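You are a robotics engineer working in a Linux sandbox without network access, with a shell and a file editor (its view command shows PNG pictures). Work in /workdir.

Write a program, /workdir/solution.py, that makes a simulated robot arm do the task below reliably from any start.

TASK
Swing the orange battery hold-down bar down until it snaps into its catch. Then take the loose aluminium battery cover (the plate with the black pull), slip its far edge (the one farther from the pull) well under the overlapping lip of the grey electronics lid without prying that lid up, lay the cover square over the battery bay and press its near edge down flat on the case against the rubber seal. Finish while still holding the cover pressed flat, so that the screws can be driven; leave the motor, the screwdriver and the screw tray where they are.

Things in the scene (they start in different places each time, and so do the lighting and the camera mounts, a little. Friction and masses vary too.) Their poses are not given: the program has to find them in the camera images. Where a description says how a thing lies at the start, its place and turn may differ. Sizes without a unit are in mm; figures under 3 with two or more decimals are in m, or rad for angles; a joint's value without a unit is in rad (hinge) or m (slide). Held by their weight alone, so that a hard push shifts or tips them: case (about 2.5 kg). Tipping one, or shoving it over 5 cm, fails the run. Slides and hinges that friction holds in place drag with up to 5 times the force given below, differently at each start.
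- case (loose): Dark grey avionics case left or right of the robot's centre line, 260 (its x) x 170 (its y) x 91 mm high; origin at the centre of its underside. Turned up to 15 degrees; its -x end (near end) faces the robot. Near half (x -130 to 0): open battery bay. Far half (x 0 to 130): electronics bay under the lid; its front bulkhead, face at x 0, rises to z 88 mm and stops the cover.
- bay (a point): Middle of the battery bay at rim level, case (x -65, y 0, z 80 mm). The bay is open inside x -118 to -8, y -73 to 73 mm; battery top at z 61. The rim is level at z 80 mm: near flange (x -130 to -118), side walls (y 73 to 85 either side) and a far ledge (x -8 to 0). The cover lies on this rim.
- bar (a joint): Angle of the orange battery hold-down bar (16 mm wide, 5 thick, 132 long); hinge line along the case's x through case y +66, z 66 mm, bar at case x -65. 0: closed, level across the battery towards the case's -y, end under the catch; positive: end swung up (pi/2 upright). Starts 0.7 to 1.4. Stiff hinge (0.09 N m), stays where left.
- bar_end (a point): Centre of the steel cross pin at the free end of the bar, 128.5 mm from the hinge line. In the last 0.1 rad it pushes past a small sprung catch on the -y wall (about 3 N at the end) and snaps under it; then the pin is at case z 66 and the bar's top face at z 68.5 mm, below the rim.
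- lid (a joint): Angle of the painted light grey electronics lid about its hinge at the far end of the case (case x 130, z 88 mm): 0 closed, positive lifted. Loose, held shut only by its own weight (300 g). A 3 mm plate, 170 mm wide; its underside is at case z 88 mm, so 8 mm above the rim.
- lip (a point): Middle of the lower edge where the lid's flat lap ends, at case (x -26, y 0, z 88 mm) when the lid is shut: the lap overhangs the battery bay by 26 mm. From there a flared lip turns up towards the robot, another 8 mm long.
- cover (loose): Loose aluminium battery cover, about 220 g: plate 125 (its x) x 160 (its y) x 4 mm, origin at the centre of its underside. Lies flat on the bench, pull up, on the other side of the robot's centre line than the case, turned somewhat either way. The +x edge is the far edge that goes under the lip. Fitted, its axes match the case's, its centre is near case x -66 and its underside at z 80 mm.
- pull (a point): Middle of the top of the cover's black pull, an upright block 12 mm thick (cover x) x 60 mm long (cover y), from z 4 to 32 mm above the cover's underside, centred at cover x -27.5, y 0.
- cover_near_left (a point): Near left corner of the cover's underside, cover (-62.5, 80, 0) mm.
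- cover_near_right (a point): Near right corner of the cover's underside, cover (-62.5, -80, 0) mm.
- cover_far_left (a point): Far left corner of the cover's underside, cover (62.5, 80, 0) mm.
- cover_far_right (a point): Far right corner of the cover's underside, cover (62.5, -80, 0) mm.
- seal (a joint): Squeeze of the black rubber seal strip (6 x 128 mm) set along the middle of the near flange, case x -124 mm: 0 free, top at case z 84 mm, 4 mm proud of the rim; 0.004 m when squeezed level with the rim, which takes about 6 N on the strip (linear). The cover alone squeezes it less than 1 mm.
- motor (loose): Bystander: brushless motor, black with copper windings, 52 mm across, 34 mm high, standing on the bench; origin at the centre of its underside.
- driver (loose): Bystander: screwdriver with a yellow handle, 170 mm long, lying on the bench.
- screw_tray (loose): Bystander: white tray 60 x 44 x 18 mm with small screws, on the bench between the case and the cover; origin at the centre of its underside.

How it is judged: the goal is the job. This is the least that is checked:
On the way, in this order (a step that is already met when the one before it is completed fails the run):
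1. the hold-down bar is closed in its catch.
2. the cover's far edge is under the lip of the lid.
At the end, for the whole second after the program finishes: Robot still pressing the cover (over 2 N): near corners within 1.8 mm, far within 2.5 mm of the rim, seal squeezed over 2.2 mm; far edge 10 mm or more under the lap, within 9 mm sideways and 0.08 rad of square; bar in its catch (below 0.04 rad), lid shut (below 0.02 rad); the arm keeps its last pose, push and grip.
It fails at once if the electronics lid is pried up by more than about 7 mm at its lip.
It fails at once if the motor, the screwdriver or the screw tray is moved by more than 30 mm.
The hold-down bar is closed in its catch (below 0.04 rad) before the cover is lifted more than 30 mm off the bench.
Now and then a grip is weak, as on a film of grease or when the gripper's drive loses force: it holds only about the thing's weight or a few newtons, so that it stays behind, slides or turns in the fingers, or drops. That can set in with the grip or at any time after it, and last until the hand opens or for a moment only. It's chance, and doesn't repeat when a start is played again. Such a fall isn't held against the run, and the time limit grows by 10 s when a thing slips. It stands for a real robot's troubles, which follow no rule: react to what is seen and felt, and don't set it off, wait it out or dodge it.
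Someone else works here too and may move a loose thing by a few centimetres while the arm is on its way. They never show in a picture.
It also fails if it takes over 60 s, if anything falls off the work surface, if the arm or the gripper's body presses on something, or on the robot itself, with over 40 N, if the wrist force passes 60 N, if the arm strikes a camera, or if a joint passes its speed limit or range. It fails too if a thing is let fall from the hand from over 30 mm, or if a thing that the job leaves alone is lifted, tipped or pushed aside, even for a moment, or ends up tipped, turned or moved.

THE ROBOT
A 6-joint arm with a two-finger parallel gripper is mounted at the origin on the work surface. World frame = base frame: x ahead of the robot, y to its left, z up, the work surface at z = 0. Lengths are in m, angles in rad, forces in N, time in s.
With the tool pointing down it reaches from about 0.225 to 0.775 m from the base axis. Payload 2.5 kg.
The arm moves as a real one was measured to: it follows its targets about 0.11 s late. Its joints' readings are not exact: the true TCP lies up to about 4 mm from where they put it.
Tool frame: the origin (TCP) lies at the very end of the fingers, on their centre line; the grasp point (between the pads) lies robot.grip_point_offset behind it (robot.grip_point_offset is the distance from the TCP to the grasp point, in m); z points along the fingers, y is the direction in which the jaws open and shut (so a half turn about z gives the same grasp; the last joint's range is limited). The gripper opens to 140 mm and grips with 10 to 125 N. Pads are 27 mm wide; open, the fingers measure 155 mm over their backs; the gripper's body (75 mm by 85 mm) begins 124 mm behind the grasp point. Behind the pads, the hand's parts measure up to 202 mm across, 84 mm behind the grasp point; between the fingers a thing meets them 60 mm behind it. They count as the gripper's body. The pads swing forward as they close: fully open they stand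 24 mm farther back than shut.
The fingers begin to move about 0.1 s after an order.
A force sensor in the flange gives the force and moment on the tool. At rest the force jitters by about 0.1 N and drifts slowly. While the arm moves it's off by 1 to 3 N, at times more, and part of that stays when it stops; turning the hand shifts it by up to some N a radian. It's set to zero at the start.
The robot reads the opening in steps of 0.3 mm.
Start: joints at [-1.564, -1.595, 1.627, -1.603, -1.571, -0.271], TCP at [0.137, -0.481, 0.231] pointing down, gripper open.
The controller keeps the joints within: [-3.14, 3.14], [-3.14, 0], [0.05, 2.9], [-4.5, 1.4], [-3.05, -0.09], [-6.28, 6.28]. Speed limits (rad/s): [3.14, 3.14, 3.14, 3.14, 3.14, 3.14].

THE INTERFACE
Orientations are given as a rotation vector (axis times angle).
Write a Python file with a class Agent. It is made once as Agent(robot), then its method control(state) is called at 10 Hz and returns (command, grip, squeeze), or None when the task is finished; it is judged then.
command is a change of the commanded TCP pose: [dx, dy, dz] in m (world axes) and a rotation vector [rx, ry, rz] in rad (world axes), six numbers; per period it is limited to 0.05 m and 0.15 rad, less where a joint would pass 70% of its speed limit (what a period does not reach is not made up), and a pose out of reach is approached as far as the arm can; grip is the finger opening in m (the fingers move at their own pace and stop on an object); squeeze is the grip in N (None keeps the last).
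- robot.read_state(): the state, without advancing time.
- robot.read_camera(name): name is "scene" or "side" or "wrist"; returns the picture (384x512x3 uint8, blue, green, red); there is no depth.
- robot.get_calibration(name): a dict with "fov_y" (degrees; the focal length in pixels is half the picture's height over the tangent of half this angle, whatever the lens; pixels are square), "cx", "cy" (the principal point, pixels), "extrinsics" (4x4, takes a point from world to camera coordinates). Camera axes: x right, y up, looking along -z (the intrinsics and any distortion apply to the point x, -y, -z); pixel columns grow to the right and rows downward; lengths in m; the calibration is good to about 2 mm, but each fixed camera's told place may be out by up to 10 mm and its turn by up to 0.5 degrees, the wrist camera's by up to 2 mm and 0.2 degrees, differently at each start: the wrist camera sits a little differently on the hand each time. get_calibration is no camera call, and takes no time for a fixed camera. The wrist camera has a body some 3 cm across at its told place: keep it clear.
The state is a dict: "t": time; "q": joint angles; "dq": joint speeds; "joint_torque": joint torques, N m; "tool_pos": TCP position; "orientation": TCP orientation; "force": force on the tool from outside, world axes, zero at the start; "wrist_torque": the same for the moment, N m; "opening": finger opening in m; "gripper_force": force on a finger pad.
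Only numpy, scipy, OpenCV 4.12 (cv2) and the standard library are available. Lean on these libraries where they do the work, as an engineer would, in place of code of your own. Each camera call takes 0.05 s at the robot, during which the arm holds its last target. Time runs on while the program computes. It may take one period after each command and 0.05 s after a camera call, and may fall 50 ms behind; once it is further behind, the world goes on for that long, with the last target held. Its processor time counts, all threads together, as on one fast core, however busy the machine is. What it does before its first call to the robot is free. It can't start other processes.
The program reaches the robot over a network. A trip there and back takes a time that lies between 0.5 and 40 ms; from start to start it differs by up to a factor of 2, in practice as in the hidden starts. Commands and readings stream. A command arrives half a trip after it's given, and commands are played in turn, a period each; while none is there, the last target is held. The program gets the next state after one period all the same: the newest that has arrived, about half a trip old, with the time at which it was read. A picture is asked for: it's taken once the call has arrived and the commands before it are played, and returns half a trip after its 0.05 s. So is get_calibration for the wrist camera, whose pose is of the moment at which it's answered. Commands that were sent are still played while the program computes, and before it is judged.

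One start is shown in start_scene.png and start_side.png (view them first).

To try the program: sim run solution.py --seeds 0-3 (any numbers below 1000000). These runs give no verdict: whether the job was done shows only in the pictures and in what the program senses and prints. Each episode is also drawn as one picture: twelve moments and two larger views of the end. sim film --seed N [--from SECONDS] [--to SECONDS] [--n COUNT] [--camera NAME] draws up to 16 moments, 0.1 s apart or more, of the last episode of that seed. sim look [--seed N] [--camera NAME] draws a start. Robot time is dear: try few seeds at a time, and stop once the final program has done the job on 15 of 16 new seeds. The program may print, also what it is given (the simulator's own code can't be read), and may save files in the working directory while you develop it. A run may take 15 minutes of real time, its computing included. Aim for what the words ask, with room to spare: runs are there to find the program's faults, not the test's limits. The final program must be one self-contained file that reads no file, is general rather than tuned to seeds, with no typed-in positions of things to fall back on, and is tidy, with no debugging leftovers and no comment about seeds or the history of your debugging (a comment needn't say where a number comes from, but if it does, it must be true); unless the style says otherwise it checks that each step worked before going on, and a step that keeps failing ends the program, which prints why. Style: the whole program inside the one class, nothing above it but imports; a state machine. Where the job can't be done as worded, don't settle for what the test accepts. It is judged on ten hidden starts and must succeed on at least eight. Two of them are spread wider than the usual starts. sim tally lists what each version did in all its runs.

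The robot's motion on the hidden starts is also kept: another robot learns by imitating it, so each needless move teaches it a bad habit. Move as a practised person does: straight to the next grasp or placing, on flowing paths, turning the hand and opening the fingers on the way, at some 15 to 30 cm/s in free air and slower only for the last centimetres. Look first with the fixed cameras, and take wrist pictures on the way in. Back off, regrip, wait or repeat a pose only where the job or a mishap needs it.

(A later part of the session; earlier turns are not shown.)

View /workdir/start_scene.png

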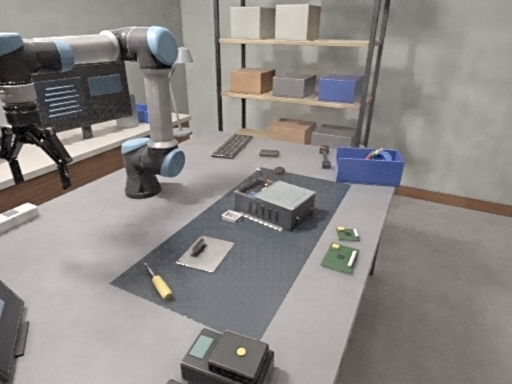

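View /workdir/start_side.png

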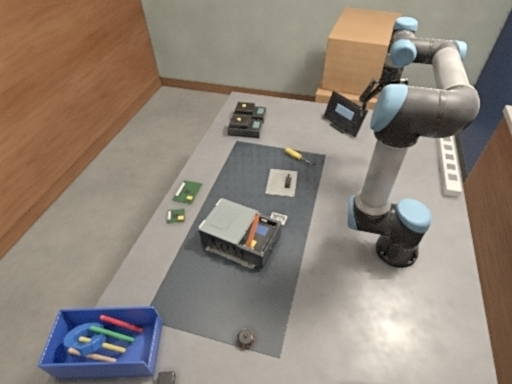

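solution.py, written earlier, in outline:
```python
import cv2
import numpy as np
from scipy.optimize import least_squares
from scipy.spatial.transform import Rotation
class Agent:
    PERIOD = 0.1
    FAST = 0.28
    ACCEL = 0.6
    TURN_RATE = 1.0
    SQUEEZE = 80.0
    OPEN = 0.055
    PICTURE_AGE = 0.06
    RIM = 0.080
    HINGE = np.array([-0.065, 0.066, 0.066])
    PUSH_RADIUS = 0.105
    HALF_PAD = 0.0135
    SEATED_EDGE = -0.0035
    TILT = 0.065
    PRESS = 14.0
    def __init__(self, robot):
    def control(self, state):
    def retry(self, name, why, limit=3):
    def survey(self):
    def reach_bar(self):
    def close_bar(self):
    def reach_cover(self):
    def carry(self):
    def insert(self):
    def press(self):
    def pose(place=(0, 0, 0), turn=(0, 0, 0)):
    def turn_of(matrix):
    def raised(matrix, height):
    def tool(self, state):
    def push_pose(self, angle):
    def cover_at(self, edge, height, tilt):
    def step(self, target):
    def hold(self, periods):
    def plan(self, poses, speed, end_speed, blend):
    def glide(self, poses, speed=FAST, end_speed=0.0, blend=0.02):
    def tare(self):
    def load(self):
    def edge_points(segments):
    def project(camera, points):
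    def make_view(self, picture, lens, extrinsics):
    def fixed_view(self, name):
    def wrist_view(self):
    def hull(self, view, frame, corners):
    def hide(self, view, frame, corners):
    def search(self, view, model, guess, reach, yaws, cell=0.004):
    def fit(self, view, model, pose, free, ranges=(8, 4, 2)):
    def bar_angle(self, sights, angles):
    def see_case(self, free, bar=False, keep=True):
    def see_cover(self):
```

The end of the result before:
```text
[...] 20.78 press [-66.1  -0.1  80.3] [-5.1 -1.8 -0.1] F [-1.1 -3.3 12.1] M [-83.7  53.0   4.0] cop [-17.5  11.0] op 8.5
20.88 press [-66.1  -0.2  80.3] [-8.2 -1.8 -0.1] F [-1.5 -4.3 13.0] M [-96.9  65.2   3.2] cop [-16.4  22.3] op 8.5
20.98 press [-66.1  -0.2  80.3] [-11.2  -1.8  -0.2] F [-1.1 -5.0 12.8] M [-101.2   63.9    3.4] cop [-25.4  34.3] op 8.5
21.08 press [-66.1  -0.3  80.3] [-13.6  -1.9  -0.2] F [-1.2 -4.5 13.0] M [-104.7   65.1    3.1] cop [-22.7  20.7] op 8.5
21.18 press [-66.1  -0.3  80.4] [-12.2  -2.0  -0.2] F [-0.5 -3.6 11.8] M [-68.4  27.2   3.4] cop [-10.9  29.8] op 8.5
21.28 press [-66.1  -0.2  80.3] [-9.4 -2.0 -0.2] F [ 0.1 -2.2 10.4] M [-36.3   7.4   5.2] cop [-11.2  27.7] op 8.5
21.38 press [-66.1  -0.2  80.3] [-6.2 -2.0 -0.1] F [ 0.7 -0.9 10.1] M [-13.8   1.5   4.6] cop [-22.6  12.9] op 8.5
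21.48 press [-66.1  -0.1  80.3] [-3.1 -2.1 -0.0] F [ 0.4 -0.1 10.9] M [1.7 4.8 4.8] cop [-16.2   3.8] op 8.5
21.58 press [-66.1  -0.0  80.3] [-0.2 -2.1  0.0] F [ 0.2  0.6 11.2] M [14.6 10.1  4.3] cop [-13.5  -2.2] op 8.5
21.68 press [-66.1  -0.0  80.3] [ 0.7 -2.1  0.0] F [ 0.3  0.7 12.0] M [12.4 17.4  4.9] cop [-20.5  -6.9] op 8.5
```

```bash
cd /workdir; python3 - <<'E'
import pickle,cv2,numpy as np
ims=[]
for s in(1,2):
    log,views,fits=pickle.load(open(f'dev/data/r_{s}.pkl','rb'))
    ims.append(np.hstack([cv2.resize(views[k]['picture'],None,fx=2,fy=2,interpolation=cv2.INTER_CUBIC) for k in(9,10)]))
cv2.imwrite('dev/a.png',np.vstack(ims))
E
```

View /workdir/dev/a.png

View /workdir/pics/film_18_2.png

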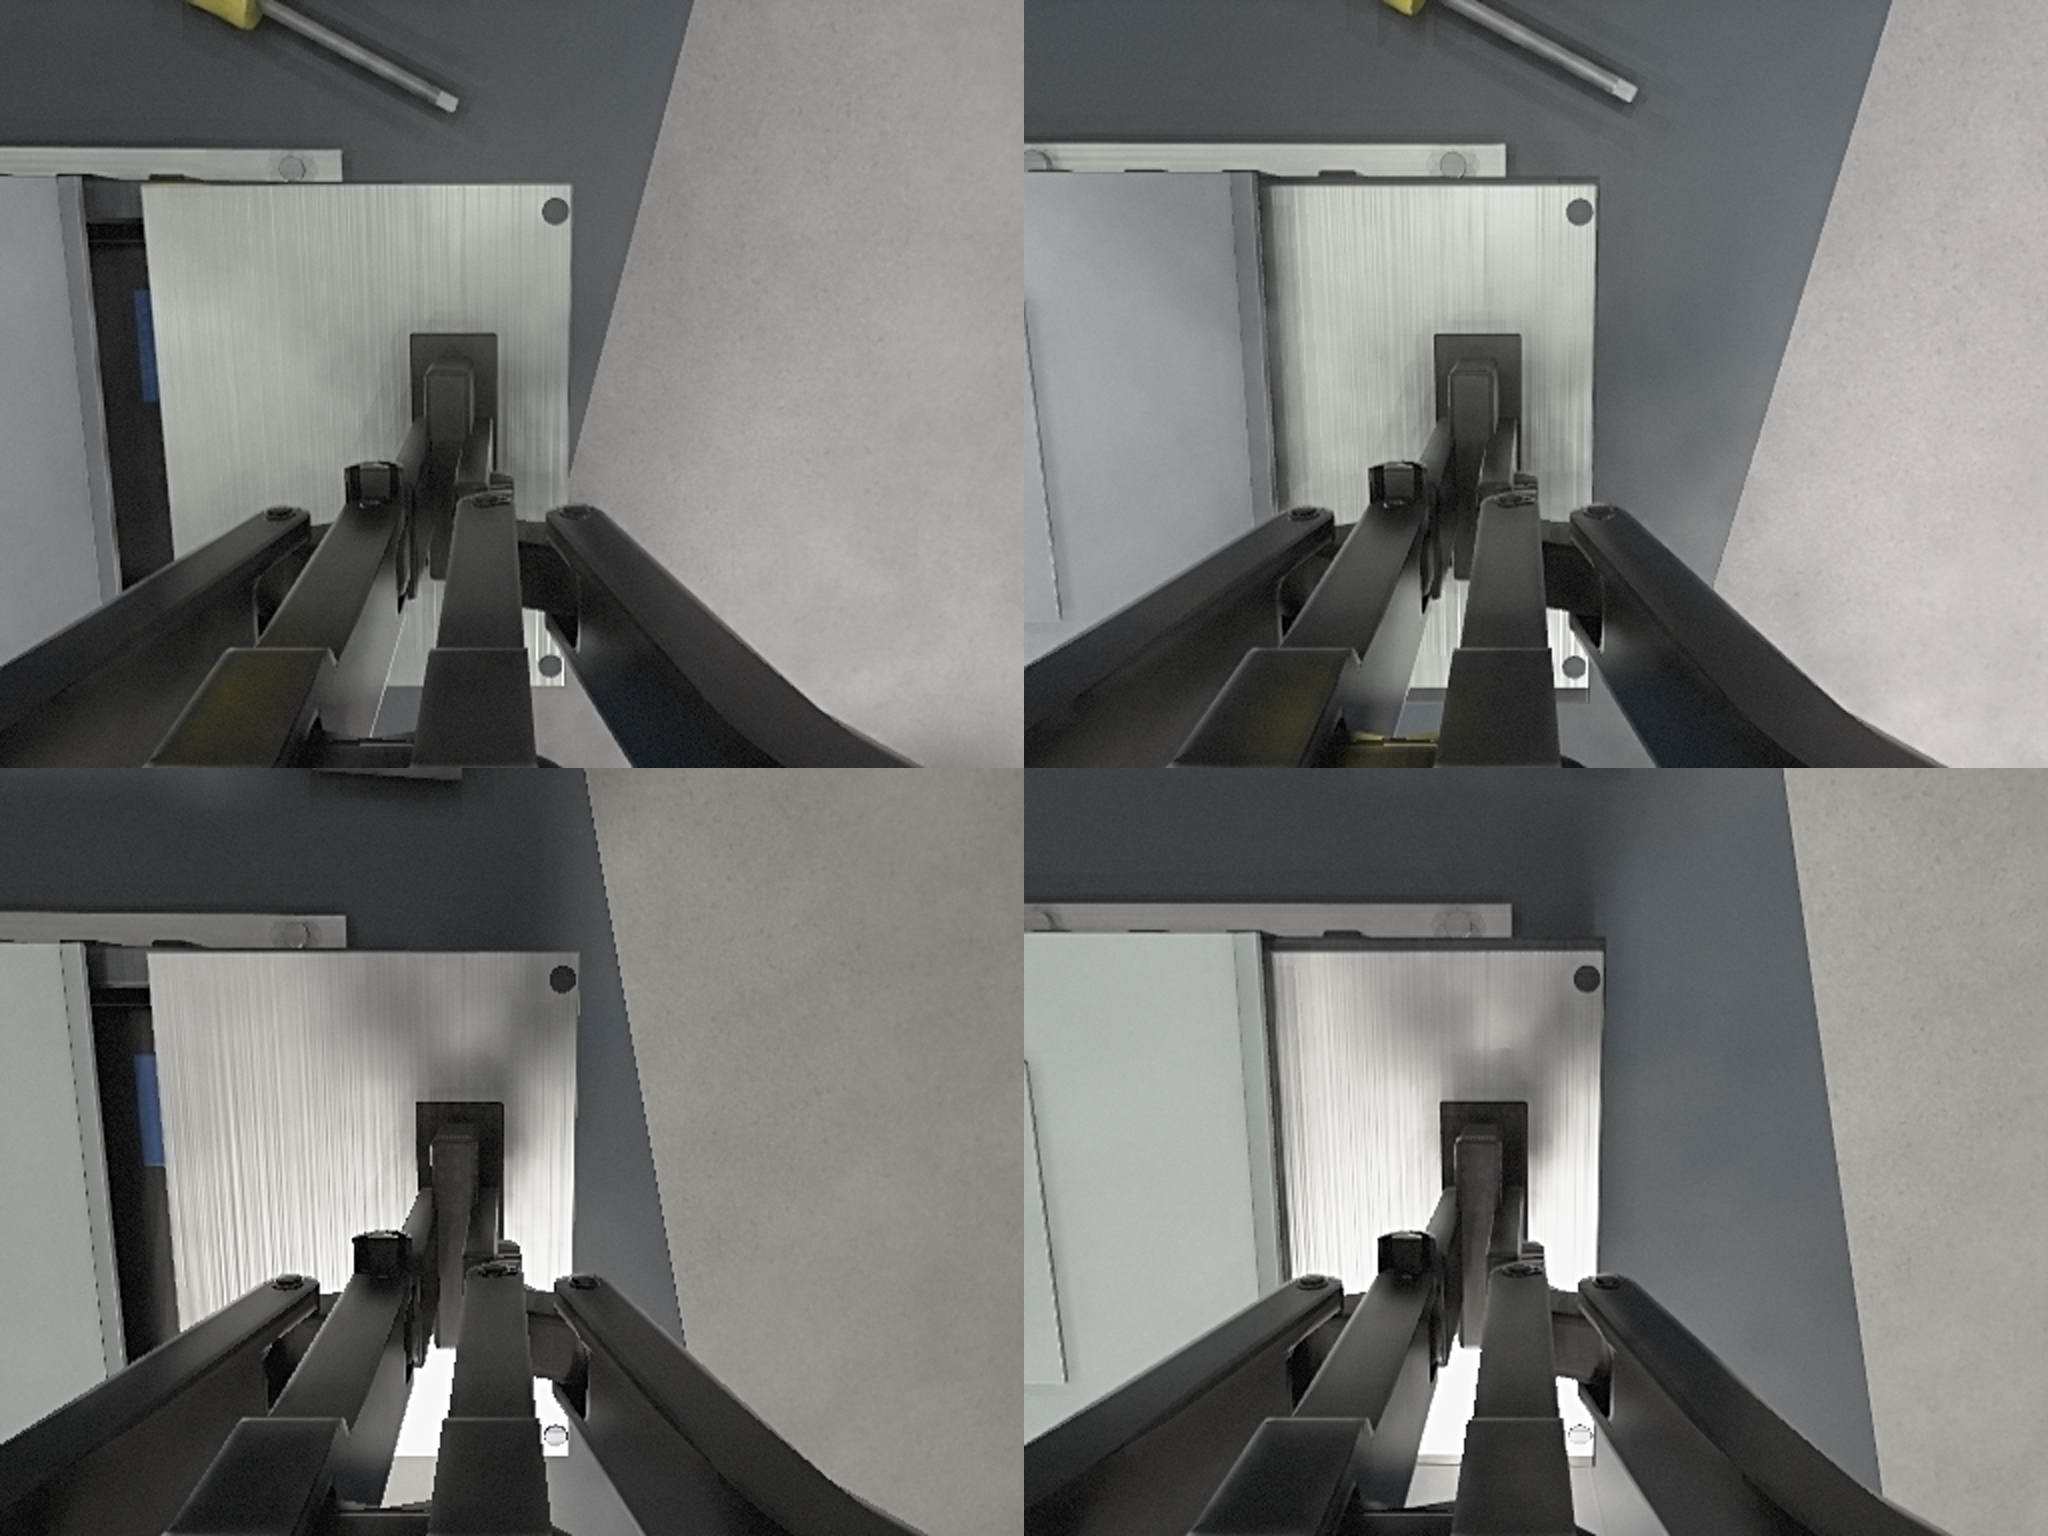

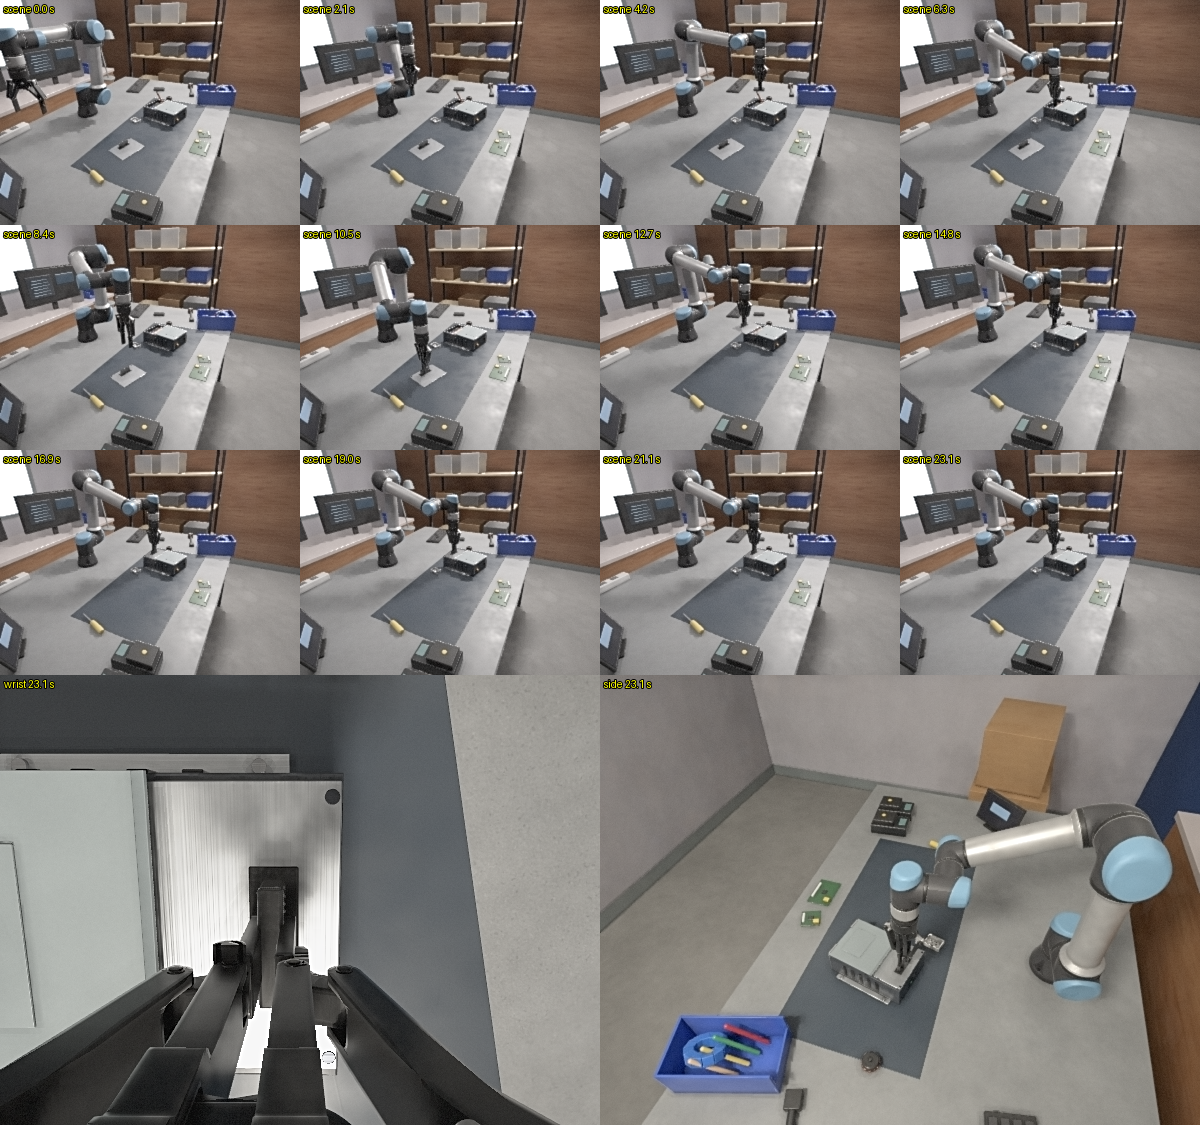

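```bash
cd /workdir; python3 - <<'E'
import pickle,cv2,numpy as np,sys
sys.path.insert(0,'.');from solution import Agent
A=Agent(None)
def probe(v,T,a,b,n,r=5):
    a,b,n=map(np.array,(a,b,n));s=np.arange(-r,r+.01,.1)
    X=(np.linspace(a,b,30)[:,None]+s[:,None]*n)/1000
    g=cv2.remap(np.exp(v['shade']),np.float32(A.project(v['camera']@T,X)),None,cv2.INTER_CUBIC).mean(0)
    d=g[10:]-g[:-10];return '%5.1f(%2.0f)'%(s[5+d.argmax()],d.max())
segs={'lab+y':((-88,-8,61),(-76,-8,61),(0,-1,0)),'lab-y':((-88,-48,61),(-76,-48,61),(0,1,0)),'lab-x':((-92,-42,61),(-92,-14,61),(1,0,0)),
'lip':((-33.5,-70,94),(-33.5,0,94),(1,0,0)),'lid-y':((-20,-85,91),(60,-85,91),(0,1,0)),'lid+y':((-20,85,91),(60,85,91),(0,-1,0)),'far':((130,-36,91),(130,36,91),(-1,0,0)),
'in-x':((-118,-60,80),(-118,0,80),(-1,0,0)),'in-y':((-110,-73,80),(-80,-73,80),(0,-1,0)),'in+y':((-110,73,80),(-90,73,80),(0,1,0)),'seal':((-127,-60,84),(-127,0,84),(-1,0,0))}
print('    ',*['%9s'%k for k in segs])
for s in(0,1,2):
    log,views,fits=pickle.load(open(f'dev/data/r_{s}.pkl','rb'))
    for f in fits:
        if f[0] in(2,3) or (f[0]==4 and s): print(s,f[0],'',*[probe(views[f[0]],f[3][0],*g) for g in segs.values()])
E
```

```text
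         lab+y     lab-y     lab-x       lip     lid-y     lid+y       far      in-x      in-y      in+y      seal
0 2    0.8(23)  -0.6(20)   0.5(22)  -0.2(65)  -2.5(88)  -0.1(42)  -0.1(56)  -0.2(20)   0.2(23)   0.1(40)  -0.8(13)
0 3    1.2(25)  -1.5(26)  -0.1(25)   0.4(74)   2.2(217)  -1.0(55)   3.6(22)   0.3(24)   1.8(24)   0.8(50)  -0.2(16)
1 2    0.9(19)  -0.3(17)  -1.4(15)  -0.3(34)  -4.5(29)  -0.1(37)  -0.0(48)  -0.0(15)   0.1(24)   0.1(27)  -0.6(14)
1 3   -1.7(18)   1.7(17)  -1.4(20)   0.4(56)  -0.6(63)  -3.6(24)  -4.5( 0)   0.4(15)  -2.1(28)   4.0(32)  -0.3(15)
1 4    0.8(16)  -0.5(23)  -1.6(31)  -0.9(47)  -0.1(57)   3.5(86)  -4.5( 0)   0.1(17)   0.1(64)  -0.2(46)  -0.9(34)
2 2    1.2(35)  -1.7(14)  -0.2(17)   0.1(73)  -2.1(52)   0.1(50)  -0.0(60)  -0.0(23)   0.1(28)   0.4(41)  -0.3(19)
2 3    0.7(19)  -1.2(15)  -0.4(25)   0.5(85)  -2.1(52)  -1.8(53)   4.5(13)   0.4(27)   0.4(34)   1.9(52)   0.3(23)
2 4    1.3(34)  -1.0(32)  -0.1(26)   0.1(93)  -0.1(106)   0.6(90)  -4.5( 0)   0.1(46)  -0.1(103)   1.5(80)  -0.5(44)
```

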